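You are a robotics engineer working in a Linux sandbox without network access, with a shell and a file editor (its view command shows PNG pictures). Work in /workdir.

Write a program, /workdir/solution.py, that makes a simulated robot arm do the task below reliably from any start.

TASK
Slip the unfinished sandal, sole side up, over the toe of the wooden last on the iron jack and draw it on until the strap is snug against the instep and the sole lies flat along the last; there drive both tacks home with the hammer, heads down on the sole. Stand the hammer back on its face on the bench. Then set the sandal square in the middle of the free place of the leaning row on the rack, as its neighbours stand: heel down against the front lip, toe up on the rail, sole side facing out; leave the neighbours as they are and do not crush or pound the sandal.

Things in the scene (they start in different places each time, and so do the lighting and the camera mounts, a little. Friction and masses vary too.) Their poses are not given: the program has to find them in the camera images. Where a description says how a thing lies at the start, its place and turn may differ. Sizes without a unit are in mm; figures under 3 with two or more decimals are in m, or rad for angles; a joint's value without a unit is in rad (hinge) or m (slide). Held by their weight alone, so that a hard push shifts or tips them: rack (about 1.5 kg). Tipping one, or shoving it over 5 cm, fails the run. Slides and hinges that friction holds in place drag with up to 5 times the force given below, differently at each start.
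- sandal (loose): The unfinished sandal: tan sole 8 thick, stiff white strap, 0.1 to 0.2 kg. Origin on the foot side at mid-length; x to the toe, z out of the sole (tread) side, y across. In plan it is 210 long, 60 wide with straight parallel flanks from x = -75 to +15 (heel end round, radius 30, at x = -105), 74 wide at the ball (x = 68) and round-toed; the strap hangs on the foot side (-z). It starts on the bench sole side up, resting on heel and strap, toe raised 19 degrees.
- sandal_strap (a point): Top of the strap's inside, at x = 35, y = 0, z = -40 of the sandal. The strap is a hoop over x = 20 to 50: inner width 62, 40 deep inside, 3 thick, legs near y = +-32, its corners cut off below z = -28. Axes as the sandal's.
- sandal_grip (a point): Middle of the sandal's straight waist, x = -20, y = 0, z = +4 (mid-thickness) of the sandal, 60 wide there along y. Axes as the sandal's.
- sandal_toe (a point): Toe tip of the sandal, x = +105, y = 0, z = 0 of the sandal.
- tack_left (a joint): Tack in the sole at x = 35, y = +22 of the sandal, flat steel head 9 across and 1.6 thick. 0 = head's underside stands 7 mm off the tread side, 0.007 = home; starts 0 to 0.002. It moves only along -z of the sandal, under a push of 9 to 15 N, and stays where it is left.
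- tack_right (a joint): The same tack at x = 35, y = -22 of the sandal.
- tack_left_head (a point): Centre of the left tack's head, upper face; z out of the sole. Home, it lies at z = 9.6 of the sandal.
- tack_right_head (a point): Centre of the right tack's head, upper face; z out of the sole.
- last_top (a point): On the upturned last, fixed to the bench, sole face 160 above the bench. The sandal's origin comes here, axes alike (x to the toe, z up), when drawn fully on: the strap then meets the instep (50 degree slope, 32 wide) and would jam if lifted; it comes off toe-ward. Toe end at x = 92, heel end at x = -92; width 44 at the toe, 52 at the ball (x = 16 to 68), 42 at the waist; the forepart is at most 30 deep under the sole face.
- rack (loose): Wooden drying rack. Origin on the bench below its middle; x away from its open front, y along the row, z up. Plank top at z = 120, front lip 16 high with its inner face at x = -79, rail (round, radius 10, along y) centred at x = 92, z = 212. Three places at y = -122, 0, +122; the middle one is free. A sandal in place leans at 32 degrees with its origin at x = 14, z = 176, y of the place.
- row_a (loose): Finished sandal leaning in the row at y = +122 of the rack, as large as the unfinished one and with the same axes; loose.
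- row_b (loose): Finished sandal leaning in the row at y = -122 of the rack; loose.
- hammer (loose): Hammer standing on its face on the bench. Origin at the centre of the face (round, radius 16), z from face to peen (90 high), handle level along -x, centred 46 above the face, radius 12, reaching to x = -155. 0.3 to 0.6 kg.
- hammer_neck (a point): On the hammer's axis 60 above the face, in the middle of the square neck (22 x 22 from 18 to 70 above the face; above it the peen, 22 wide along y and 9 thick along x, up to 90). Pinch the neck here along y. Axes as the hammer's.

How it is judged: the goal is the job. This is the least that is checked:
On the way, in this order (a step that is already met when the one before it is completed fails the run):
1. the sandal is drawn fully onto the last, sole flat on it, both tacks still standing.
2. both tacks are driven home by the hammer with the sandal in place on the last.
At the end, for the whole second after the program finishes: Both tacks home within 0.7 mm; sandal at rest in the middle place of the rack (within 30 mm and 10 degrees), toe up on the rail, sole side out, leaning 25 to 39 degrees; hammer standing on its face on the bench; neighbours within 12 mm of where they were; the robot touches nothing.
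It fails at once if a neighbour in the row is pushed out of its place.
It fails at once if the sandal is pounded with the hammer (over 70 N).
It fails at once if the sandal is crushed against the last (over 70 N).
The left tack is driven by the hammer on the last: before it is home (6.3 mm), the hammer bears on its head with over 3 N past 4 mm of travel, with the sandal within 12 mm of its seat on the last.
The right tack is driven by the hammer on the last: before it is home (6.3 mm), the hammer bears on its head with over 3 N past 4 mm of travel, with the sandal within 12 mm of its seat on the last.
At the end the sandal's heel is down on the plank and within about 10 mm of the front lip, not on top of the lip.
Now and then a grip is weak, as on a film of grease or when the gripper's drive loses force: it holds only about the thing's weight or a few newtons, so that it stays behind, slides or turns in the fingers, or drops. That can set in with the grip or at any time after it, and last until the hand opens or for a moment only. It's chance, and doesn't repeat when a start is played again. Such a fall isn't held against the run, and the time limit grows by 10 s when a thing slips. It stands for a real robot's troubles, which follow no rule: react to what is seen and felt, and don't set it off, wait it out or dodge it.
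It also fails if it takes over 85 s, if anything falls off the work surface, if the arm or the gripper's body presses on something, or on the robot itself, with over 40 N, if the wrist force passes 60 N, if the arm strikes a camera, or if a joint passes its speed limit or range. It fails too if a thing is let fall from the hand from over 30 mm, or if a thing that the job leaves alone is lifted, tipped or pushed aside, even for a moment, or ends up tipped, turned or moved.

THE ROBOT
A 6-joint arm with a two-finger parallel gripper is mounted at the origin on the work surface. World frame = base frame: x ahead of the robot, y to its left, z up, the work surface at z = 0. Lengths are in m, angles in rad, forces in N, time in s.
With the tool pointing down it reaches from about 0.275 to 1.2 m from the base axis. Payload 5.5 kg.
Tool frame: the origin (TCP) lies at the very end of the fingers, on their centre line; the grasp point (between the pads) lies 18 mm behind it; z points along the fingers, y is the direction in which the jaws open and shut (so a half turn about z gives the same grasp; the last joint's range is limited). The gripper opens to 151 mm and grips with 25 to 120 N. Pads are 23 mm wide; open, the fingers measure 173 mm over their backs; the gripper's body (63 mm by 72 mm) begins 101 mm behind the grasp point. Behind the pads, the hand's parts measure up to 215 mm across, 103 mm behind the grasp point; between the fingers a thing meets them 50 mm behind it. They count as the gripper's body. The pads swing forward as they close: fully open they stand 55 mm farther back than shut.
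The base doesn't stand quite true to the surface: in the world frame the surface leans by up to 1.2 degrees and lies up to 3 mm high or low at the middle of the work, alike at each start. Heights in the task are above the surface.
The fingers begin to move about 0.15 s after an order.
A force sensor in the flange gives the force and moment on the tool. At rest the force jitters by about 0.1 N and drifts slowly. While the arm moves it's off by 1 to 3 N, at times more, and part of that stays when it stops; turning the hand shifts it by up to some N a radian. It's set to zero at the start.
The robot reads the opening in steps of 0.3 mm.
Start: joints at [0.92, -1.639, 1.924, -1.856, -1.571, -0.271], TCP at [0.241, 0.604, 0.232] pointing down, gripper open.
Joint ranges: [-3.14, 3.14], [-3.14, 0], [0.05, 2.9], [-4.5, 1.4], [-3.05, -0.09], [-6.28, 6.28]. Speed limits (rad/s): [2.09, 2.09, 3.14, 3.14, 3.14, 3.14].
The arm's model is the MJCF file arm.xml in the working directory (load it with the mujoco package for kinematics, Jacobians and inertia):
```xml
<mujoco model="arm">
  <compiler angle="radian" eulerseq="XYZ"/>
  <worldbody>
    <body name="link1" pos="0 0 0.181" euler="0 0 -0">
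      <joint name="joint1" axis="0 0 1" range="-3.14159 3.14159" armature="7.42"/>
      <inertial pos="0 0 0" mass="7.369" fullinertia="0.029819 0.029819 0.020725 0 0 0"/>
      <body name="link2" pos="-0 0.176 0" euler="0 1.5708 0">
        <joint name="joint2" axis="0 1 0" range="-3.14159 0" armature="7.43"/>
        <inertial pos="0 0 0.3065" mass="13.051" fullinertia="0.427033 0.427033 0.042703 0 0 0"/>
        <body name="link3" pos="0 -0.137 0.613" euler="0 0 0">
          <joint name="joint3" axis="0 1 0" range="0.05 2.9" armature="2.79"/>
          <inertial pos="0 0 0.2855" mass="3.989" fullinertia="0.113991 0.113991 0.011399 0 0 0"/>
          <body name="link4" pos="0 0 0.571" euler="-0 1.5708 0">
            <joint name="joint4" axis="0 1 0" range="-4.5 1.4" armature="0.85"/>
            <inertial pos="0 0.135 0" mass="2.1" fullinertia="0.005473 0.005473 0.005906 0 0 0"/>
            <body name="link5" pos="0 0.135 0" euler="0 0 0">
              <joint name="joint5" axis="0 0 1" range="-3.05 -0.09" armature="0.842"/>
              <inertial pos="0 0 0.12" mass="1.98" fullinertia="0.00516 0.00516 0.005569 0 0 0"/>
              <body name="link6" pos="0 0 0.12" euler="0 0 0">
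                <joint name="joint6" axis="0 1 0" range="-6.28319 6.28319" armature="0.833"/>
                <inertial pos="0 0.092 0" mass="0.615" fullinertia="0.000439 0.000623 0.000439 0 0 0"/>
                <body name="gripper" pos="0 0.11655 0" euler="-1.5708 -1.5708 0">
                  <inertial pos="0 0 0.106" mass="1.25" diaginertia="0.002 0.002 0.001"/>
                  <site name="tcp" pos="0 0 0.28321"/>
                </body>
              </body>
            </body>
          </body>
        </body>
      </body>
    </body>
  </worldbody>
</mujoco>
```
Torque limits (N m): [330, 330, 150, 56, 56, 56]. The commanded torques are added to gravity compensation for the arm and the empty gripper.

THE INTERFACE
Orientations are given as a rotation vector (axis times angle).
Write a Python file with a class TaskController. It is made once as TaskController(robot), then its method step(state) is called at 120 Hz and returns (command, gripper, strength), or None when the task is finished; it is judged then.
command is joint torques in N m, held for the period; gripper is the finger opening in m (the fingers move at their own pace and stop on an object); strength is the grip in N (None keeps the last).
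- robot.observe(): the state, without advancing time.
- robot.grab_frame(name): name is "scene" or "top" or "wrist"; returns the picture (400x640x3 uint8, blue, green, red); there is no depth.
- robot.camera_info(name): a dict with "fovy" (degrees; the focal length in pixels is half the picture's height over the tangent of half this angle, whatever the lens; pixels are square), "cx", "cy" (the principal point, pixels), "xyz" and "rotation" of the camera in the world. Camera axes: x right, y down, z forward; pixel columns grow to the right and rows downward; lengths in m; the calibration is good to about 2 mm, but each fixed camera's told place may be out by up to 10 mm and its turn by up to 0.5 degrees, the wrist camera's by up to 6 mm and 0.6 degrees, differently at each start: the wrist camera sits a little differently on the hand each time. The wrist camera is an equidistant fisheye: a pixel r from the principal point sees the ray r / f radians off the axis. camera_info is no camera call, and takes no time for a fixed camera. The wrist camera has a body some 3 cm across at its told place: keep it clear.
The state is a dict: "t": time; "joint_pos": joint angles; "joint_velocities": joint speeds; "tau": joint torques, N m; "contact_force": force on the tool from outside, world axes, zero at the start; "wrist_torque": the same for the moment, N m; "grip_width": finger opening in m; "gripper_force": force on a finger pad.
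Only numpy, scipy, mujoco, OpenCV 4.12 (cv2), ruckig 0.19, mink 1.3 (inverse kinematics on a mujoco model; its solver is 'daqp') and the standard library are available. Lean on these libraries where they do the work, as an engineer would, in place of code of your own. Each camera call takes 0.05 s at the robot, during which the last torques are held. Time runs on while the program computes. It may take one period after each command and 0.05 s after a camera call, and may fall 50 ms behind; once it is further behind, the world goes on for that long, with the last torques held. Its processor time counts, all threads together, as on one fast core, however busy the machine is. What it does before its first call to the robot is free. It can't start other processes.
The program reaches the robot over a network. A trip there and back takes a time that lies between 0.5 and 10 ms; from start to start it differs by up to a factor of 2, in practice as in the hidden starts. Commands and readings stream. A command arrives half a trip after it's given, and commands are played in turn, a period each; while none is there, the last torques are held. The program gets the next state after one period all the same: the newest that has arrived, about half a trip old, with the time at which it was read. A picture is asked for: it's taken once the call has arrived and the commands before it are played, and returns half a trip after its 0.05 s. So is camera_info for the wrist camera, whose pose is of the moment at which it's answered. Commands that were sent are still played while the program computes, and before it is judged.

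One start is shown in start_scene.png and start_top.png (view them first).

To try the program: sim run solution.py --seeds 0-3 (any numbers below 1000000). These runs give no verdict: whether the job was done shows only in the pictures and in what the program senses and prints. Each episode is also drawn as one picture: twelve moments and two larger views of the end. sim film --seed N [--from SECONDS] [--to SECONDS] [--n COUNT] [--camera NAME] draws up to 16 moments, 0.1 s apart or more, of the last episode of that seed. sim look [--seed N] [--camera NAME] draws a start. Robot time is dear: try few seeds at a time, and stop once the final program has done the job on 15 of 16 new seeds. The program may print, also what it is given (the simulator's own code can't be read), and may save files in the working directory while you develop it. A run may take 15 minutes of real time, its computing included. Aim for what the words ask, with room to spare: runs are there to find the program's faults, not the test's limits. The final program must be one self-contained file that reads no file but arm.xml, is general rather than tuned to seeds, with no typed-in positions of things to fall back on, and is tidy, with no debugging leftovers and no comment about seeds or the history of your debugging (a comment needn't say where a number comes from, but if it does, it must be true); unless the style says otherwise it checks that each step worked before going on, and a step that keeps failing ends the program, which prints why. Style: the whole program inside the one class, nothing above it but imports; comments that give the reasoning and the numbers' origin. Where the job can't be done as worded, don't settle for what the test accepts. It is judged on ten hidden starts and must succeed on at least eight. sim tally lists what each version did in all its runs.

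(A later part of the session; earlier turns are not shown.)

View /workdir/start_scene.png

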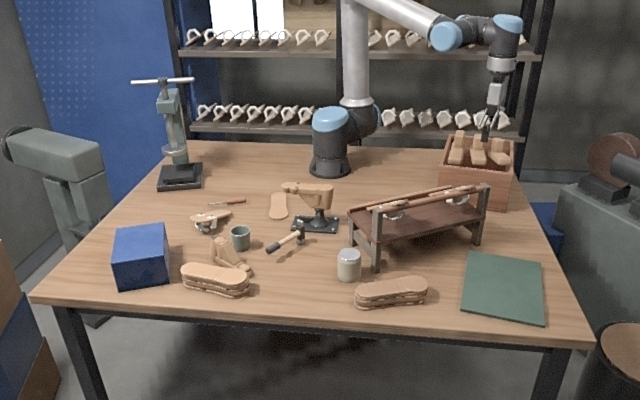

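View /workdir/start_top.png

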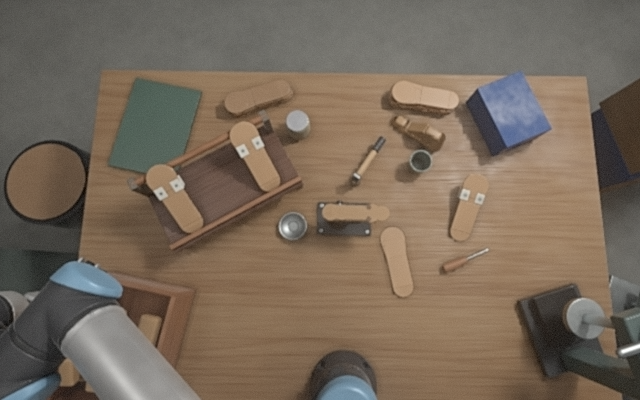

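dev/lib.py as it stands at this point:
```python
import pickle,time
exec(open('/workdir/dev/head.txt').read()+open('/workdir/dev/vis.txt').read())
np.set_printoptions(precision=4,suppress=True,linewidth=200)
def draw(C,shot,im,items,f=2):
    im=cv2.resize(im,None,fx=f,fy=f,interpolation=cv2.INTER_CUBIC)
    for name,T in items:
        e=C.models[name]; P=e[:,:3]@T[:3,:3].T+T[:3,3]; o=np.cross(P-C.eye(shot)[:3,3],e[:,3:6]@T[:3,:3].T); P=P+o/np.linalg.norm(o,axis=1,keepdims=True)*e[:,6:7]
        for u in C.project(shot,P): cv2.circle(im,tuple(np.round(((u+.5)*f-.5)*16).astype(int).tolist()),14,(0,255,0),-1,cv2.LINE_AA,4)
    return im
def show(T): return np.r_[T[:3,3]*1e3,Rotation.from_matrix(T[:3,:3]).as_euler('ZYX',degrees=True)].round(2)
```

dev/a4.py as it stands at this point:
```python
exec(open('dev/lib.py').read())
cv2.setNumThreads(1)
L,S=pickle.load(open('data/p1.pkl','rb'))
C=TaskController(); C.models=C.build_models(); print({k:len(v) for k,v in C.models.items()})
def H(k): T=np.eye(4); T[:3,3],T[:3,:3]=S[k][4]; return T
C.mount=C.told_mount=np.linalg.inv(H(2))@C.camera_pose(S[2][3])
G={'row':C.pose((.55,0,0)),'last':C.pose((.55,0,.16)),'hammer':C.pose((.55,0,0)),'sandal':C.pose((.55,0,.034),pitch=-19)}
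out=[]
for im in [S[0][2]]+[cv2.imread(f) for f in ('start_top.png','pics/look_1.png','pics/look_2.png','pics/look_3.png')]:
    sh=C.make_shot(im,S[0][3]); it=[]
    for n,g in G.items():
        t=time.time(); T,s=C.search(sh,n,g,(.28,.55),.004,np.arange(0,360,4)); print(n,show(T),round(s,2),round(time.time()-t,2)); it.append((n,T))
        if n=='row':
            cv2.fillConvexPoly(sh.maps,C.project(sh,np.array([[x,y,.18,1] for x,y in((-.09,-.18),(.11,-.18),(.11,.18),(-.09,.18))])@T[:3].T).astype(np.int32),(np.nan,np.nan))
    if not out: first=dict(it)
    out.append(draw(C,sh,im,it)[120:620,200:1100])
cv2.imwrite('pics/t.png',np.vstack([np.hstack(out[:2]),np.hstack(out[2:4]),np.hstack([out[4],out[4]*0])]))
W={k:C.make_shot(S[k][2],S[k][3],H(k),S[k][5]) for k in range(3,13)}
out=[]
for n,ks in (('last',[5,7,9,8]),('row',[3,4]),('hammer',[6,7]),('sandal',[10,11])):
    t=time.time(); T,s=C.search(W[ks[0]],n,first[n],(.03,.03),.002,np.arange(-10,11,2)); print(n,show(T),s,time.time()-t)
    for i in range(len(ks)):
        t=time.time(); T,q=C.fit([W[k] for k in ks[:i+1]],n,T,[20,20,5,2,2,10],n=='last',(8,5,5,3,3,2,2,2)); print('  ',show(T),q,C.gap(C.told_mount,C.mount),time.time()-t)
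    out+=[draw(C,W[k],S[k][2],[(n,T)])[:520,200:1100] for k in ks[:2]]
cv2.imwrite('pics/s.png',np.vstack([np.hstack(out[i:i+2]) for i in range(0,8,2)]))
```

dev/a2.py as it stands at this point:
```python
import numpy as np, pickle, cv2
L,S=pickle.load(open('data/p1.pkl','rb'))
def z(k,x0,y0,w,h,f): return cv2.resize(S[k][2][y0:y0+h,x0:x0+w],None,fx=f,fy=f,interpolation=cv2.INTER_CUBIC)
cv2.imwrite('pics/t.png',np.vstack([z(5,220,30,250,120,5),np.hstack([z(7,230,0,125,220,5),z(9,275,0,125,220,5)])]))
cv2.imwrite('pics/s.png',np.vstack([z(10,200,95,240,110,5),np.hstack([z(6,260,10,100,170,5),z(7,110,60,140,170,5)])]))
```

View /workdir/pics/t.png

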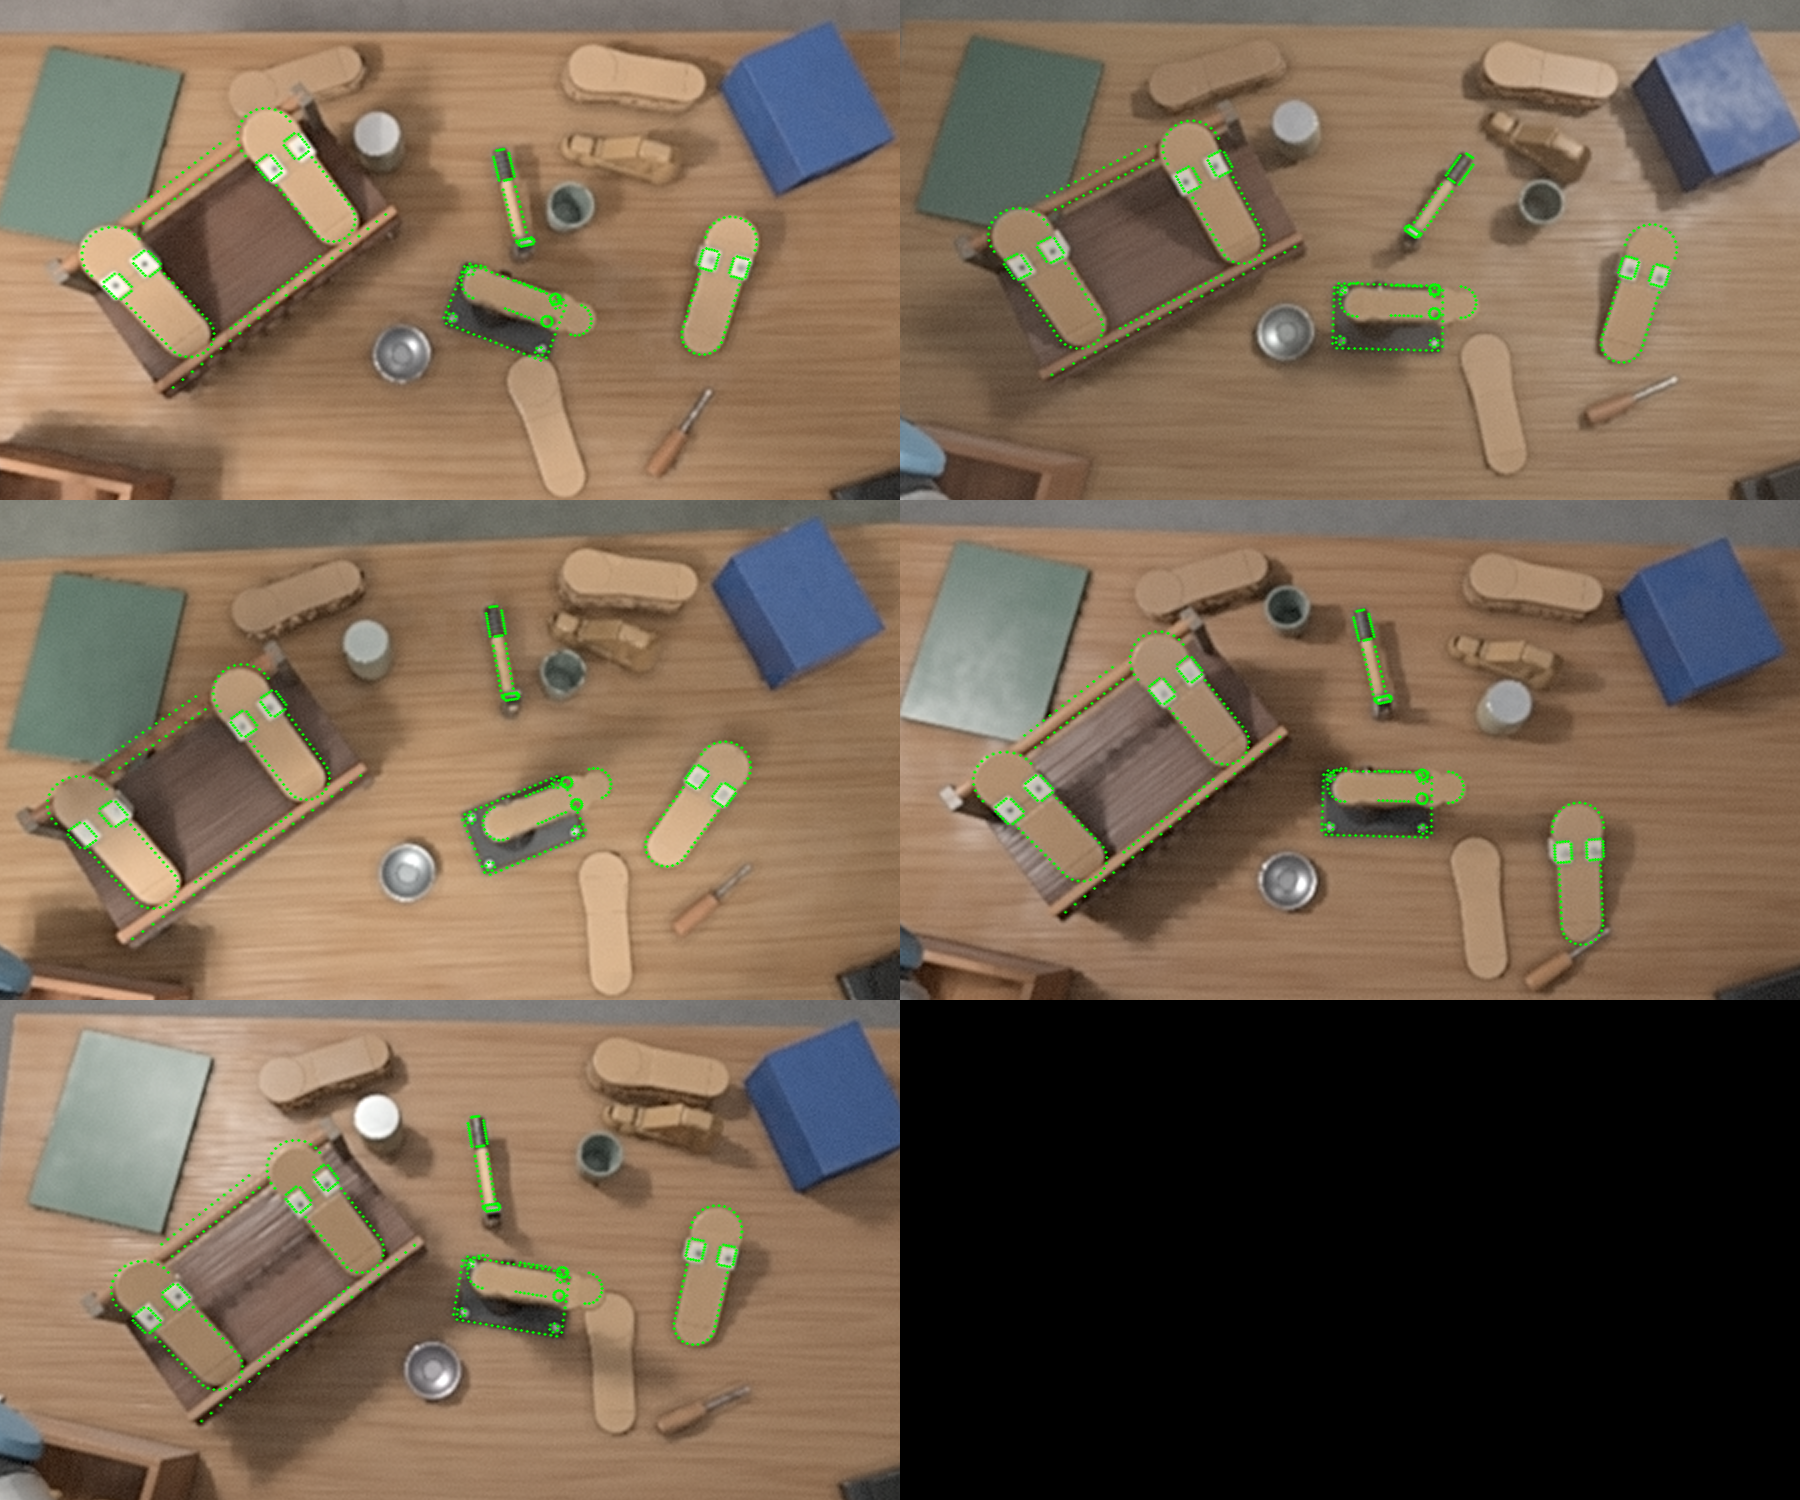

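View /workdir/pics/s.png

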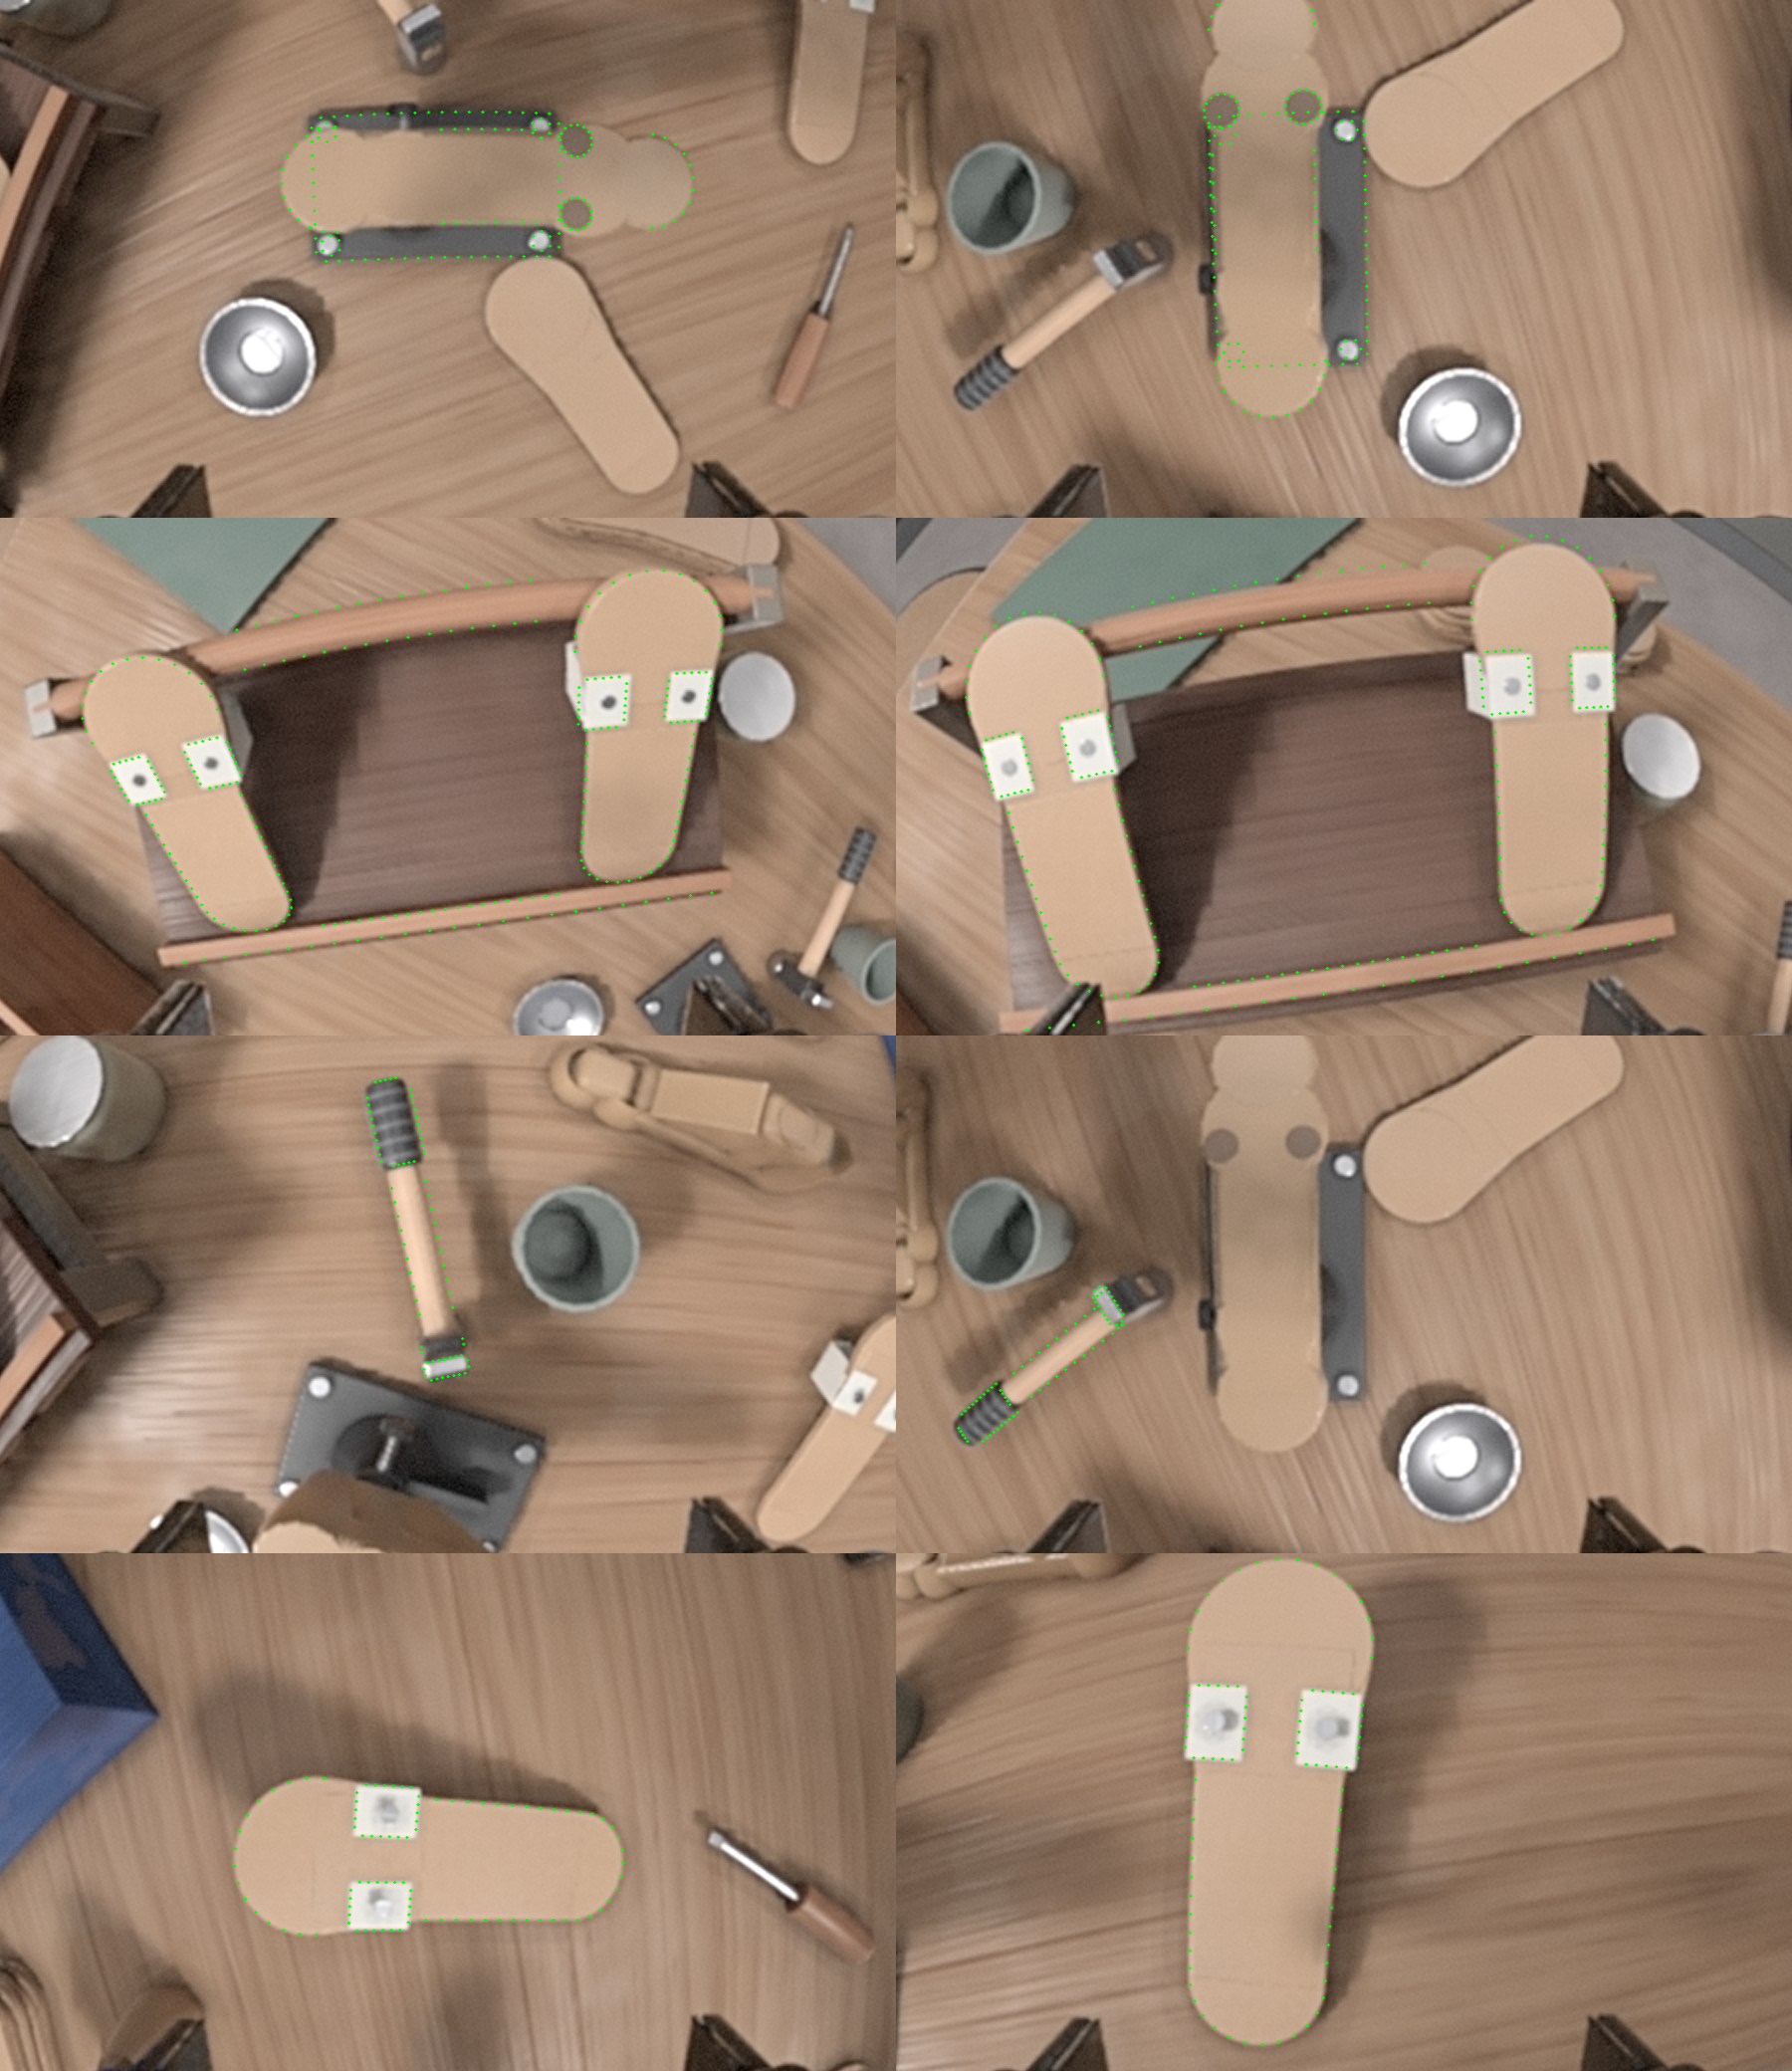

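```bash
cd /workdir; cat > dev/calib.py <<'E'
# joint offline fit of model dimensions; sets: list of dict(told, items=[(name,pose,[shots])])
from scipy.optimize import least_squares
import re
SRC=open('/workdir/dev/vis.txt').read()
helpers=SRC[SRC.index("        def line(a"):SRC.index("        sandal = in_metres(")]
import textwrap; exec(textwrap.dedent(helpers))
P0=dict(tx0=20,tx1=50,ty0=11,ty1=35,tz=8.5,dx=35,dy=16,dr=7,hx=-68,hr=22.5,ox=69,orr=21,wy=20,px0=-104,px1=60,py=49,pz=-151,bx0=-93,bx1=47,by=38,bz=-146,br=6.5,gr=12,wr=9.5,gx=-107,gb=-157,pex=4.5,pey=11,ny=11,sw=0)
def fix(rows,n):
    return rows
def build(p):
    g=SimpleNamespace(**p)
    def A(x,y,z,r,s,e,n,b,gr=0): return arc(x,y,z,r,s,e,b,gr,np.radians(e-s)*r/n)
    def Ln(a,b,n,br,gr=0,rad=0): return line(a,b,br,gr,rad,np.linalg.norm(np.subtract(a,b))/n)
    def Rc(x0,x1,y0,y1,z,nx,ny,b,gr,i=2): return Ln((x0+i,y0,z),(x1-i,y0,z),nx,b,gr)+Ln((x1,y0+i,z),(x1,y1-i,z),ny,b,gr)+Ln((x1-i,y1,z),(x0+i,y1,z),nx,b,gr)+Ln((x0,y1-i,z),(x0,y0+i,z),ny,b,gr)
    def F(x0,x1,y,z,n,b,gr=0,rad=0): return Ln((x0,-y,z),(x1,-y,z),n,b,gr,rad)+Ln((x1,y,z),(x0,y,z),n,b,gr,rad)
    return dict(sandal=in_metres(A(-75,0,8,30+g.sw,90,270,12,1)+F(-75,15,30+g.sw,8,11,1)+A(68,0,8,37+g.sw,-100,100,16,1)+Rc(g.tx0,g.tx1,g.ty0,g.ty1,g.tz,6,5,1,1)+Rc(g.tx0,g.tx1,-g.ty1,-g.ty0,g.tz,6,5,1,1)),
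      last=in_metres(A(g.dx,g.dy,0,g.dr,0,360,15,-1)+A(g.dx,-g.dy,0,g.dr,0,360,15,-1)+A(g.hx,0,0,g.hr,80,280,13,0)+A(g.ox,0,0,g.orr,-95,95,12,0)+F(-25,20,g.wy,0,8,0)+Rc(g.px0,g.px1,-g.py,g.py,g.pz,18,10,-1,1)+[q for x in(g.bx0,g.bx1) for y in(-g.by,g.by) for q in A(x,y,g.bz,g.br,0,360,8,1)]),
      hammer=in_metres(F(-152,-110,0,46,10,-1,1,g.gr)+F(-100,-20,0,46,10,1,0,g.wr)+Ln((g.gx,-7,55),(g.gx,7,55),5,-1)+Ln((g.gb,7,50),(g.gb,-7,50),5,-1)+Rc(-g.pex,g.pex,-g.pey,g.pey,90,2,7,0,1,1)+F(-11,-5,g.ny,70,2,-1)))
def run(C,sets,P0=P0):
    keys=list(P0); p0=np.array([P0[k] for k in keys],float); p=p0.copy(); K=len(p)
    for it,reach in enumerate([4,4,3,3,3,2,2,2,2,2,2,2]):
        M=build(dict(zip(keys,p))); dM=[build(dict(zip(keys,p+.01*np.eye(K)[i]))) for i in range(K)]
        n=K+sum(6+6*len(s['items']) for s in sets); rows=[]; rhs=[]
        r=np.zeros((K,n)); r[:,:K]=np.eye(K)/5; r[keys.index('dx'),keys.index('dx')]=100; rows.append(r); rhs.append(r[:,:K]@(p0-p))
        c=K; stat={}
        for s in sets:
            C.mount=s['mount']; c0=c; c+=6
            r=np.zeros((6,n)); r[:,c0:c0+6]=np.diag([100]*3+[60]*3); rows.append(r); rhs.append(r[:,c0:c0+6]@C.gap(s['mount'],s['told']))
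            for itm in s['items']:
                name,T,shots=itm
                r=np.zeros((6,n)); r[:,c:c+6]=np.diag([10]*3+[10]*3); rows.append(r); rhs.append(np.zeros(6))
                for sh in shots:
                    C.models[name]=M[name]; pts,gain,miss,w=C.match_edges(sh,name,T,reach)
                    if not len(pts): continue
                    loc=(pts-T[:3,3])@T[:3,:3]; ow=gain/np.linalg.norm(gain,axis=1,keepdims=True)
                    cand=M[name][None,:,:3]+(ow@T[:3,:3])[:,None]*M[name][None,:,6:7]
                    idx=np.linalg.norm(cand-loc[:,None],axis=2).argmin(1)
                    J=np.zeros((len(pts),n)); ax=sh.hand[:3,:3]
                    for k in range(K):
                        d=(dM[k][name]-M[name])[idx]/.01; J[:,k]=np.sum(gain*(d[:,:3]@T[:3,:3].T+ow*d[:,6:7]),1)
                    J[:,c:c+6]=np.c_[gain,np.cross(pts-T[:3,3],gain)]; J[:,c0:c0+6]=np.c_[-gain@ax,-np.cross(pts-C.eye(sh)[:3,3],gain)@ax]
                    t=np.sqrt(w/(1+(miss/(.3*reach))**2)); rows.append(J*t[:,None]); rhs.append(miss*t); stat.setdefault(name,[]).extend(miss[w>0])
                c+=6
        A=np.vstack(rows); x=np.linalg.lstsq(A,np.concatenate(rhs),rcond=None)[0]; p+=x[:K]; c=K
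        for s in sets:
            s['mount']=C.nudged(s['mount'],x[c:c+6]); c+=6
            for itm in s['items']: itm[1]=C.nudged(itm[1],x[c:c+6]); c+=6
    sd=np.sqrt(np.diag(np.linalg.inv(A.T@A)))*.5
    print(', '.join('%s=%.2f(%.2f)'%z for z in zip(keys,p,sd))); print({k:np.median(np.abs(v)) for k,v in stat.items()})
    for s in sets:
        print('mount',C.gap(s['told'],s['mount']),show(s['mount']))
        for n,T,_ in s['items']: print('  ',n,show(T),T[:3,2])
E
cat > dev/a5.py <<'E'
exec(open('dev/lib.py').read()); exec(open('dev/calib.py').read())
L,S=pickle.load(open('data/p1.pkl','rb'))
C=TaskController(); C.models=C.build_models()
def H(k): T=np.eye(4); T[:3,3],T[:3,:3]=S[k][4]; return T
C.mount=C.told_mount=np.linalg.inv(H(2))@C.camera_pose(S[2][3])
W={k:C.make_shot(S[k][2],S[k][3],H(k),S[k][5]) for k in range(3,13)}
T=lambda x,y,z,a,b,c:C.pose(np.array([x,y,z])/1e3,a,b,c)
m=C.nudged(C.mount,np.array([0.003,-0.0001,0.001,-0.0014,0.0045,0.0062]))
C.mount=m
nb=[]
for y in(-.124,.124):
    g=T(574.62,325.62,2.78,37.91,-2.44,-1.07)@C.pose((.014,y,.176),pitch=-32); g,q=C.fit([W[3],W[4]],'sandal',g,[10,10,10,5,5,5],False,(8,8,5,5,3,3,2)); print(q); nb.append(['sandal',g,[W[3],W[4]]])
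run(C,[dict(told=C.told_mount,mount=m,items=[['last',T(491.49,-70.08,155.92,-109.21,1.18,0.94),[W[k] for k in(5,7,8,9)]],['hammer',T(589.19,-69.6,-0.21,-168.51,0.36,-0.49),[W[6],W[7],W[8]]],['sandal',T(534.81,-359.72,30.46,-15.65,-19.93,0.62),[W[10],W[11]]]]+nb)])
E
python3 dev/a5.py
```

```text
0.7127659574468085
0.9834254143646409
tx0=20.16(0.14), tx1=50.72(0.14), ty0=10.78(0.07), ty1=34.68(0.10), tz=9.62(0.18), dx=35.00(0.00), dy=15.82(0.08), dr=6.77(0.05), hx=-68.15(0.30), hr=22.42(0.16), ox=68.36(0.36), orr=20.63(0.20), wy=20.99(0.08), px0=-108.75(0.58), px1=60.87(0.54), py=50.37(0.73), pz=-155.45(0.68), bx0=-95.79(0.53), bx1=44.10(0.40), by=38.00(0.67), bz=-144.52(0.64), br=6.24(0.12), gr=11.06(0.09), wr=7.19(0.10), gx=-102.72(0.39), gb=-155.14(0.59), pex=3.78(0.10), pey=10.35(0.17), ny=10.68(0.36), sw=0.66(0.08)
{'last': np.float64(0.27574001026541584), 'hammer': np.float64(0.36773329568622404), 'sandal': np.float64(0.18736894503721974)}
mount [ 0.0034 -0.0017  0.0014 -0.0075  0.0024  0.0017] [  85.23   -3.98 -221.14   90.07    0.46  -17.77]
   last [ 491.37  -69.77  155.84 -109.04    0.35    1.14] [-0.0208  0.0007  0.9998]
   hammer [ 591.56  -63.59   -2.5  -169.26    2.47   -4.07] [-0.029  -0.0777  0.9966]
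   sandal [ 534.73 -359.47   28.35  -15.55  -20.16   -0.18] [-0.3312  0.0955  0.9387]
   sandal [655.66 233.16 174.75  38.79 -33.17  -2.36] [-0.4519 -0.3103  0.8364]
   sandal [501.37 429.54 171.56  38.59 -33.13  -0.46] [-0.4321 -0.3347  0.8374]
```

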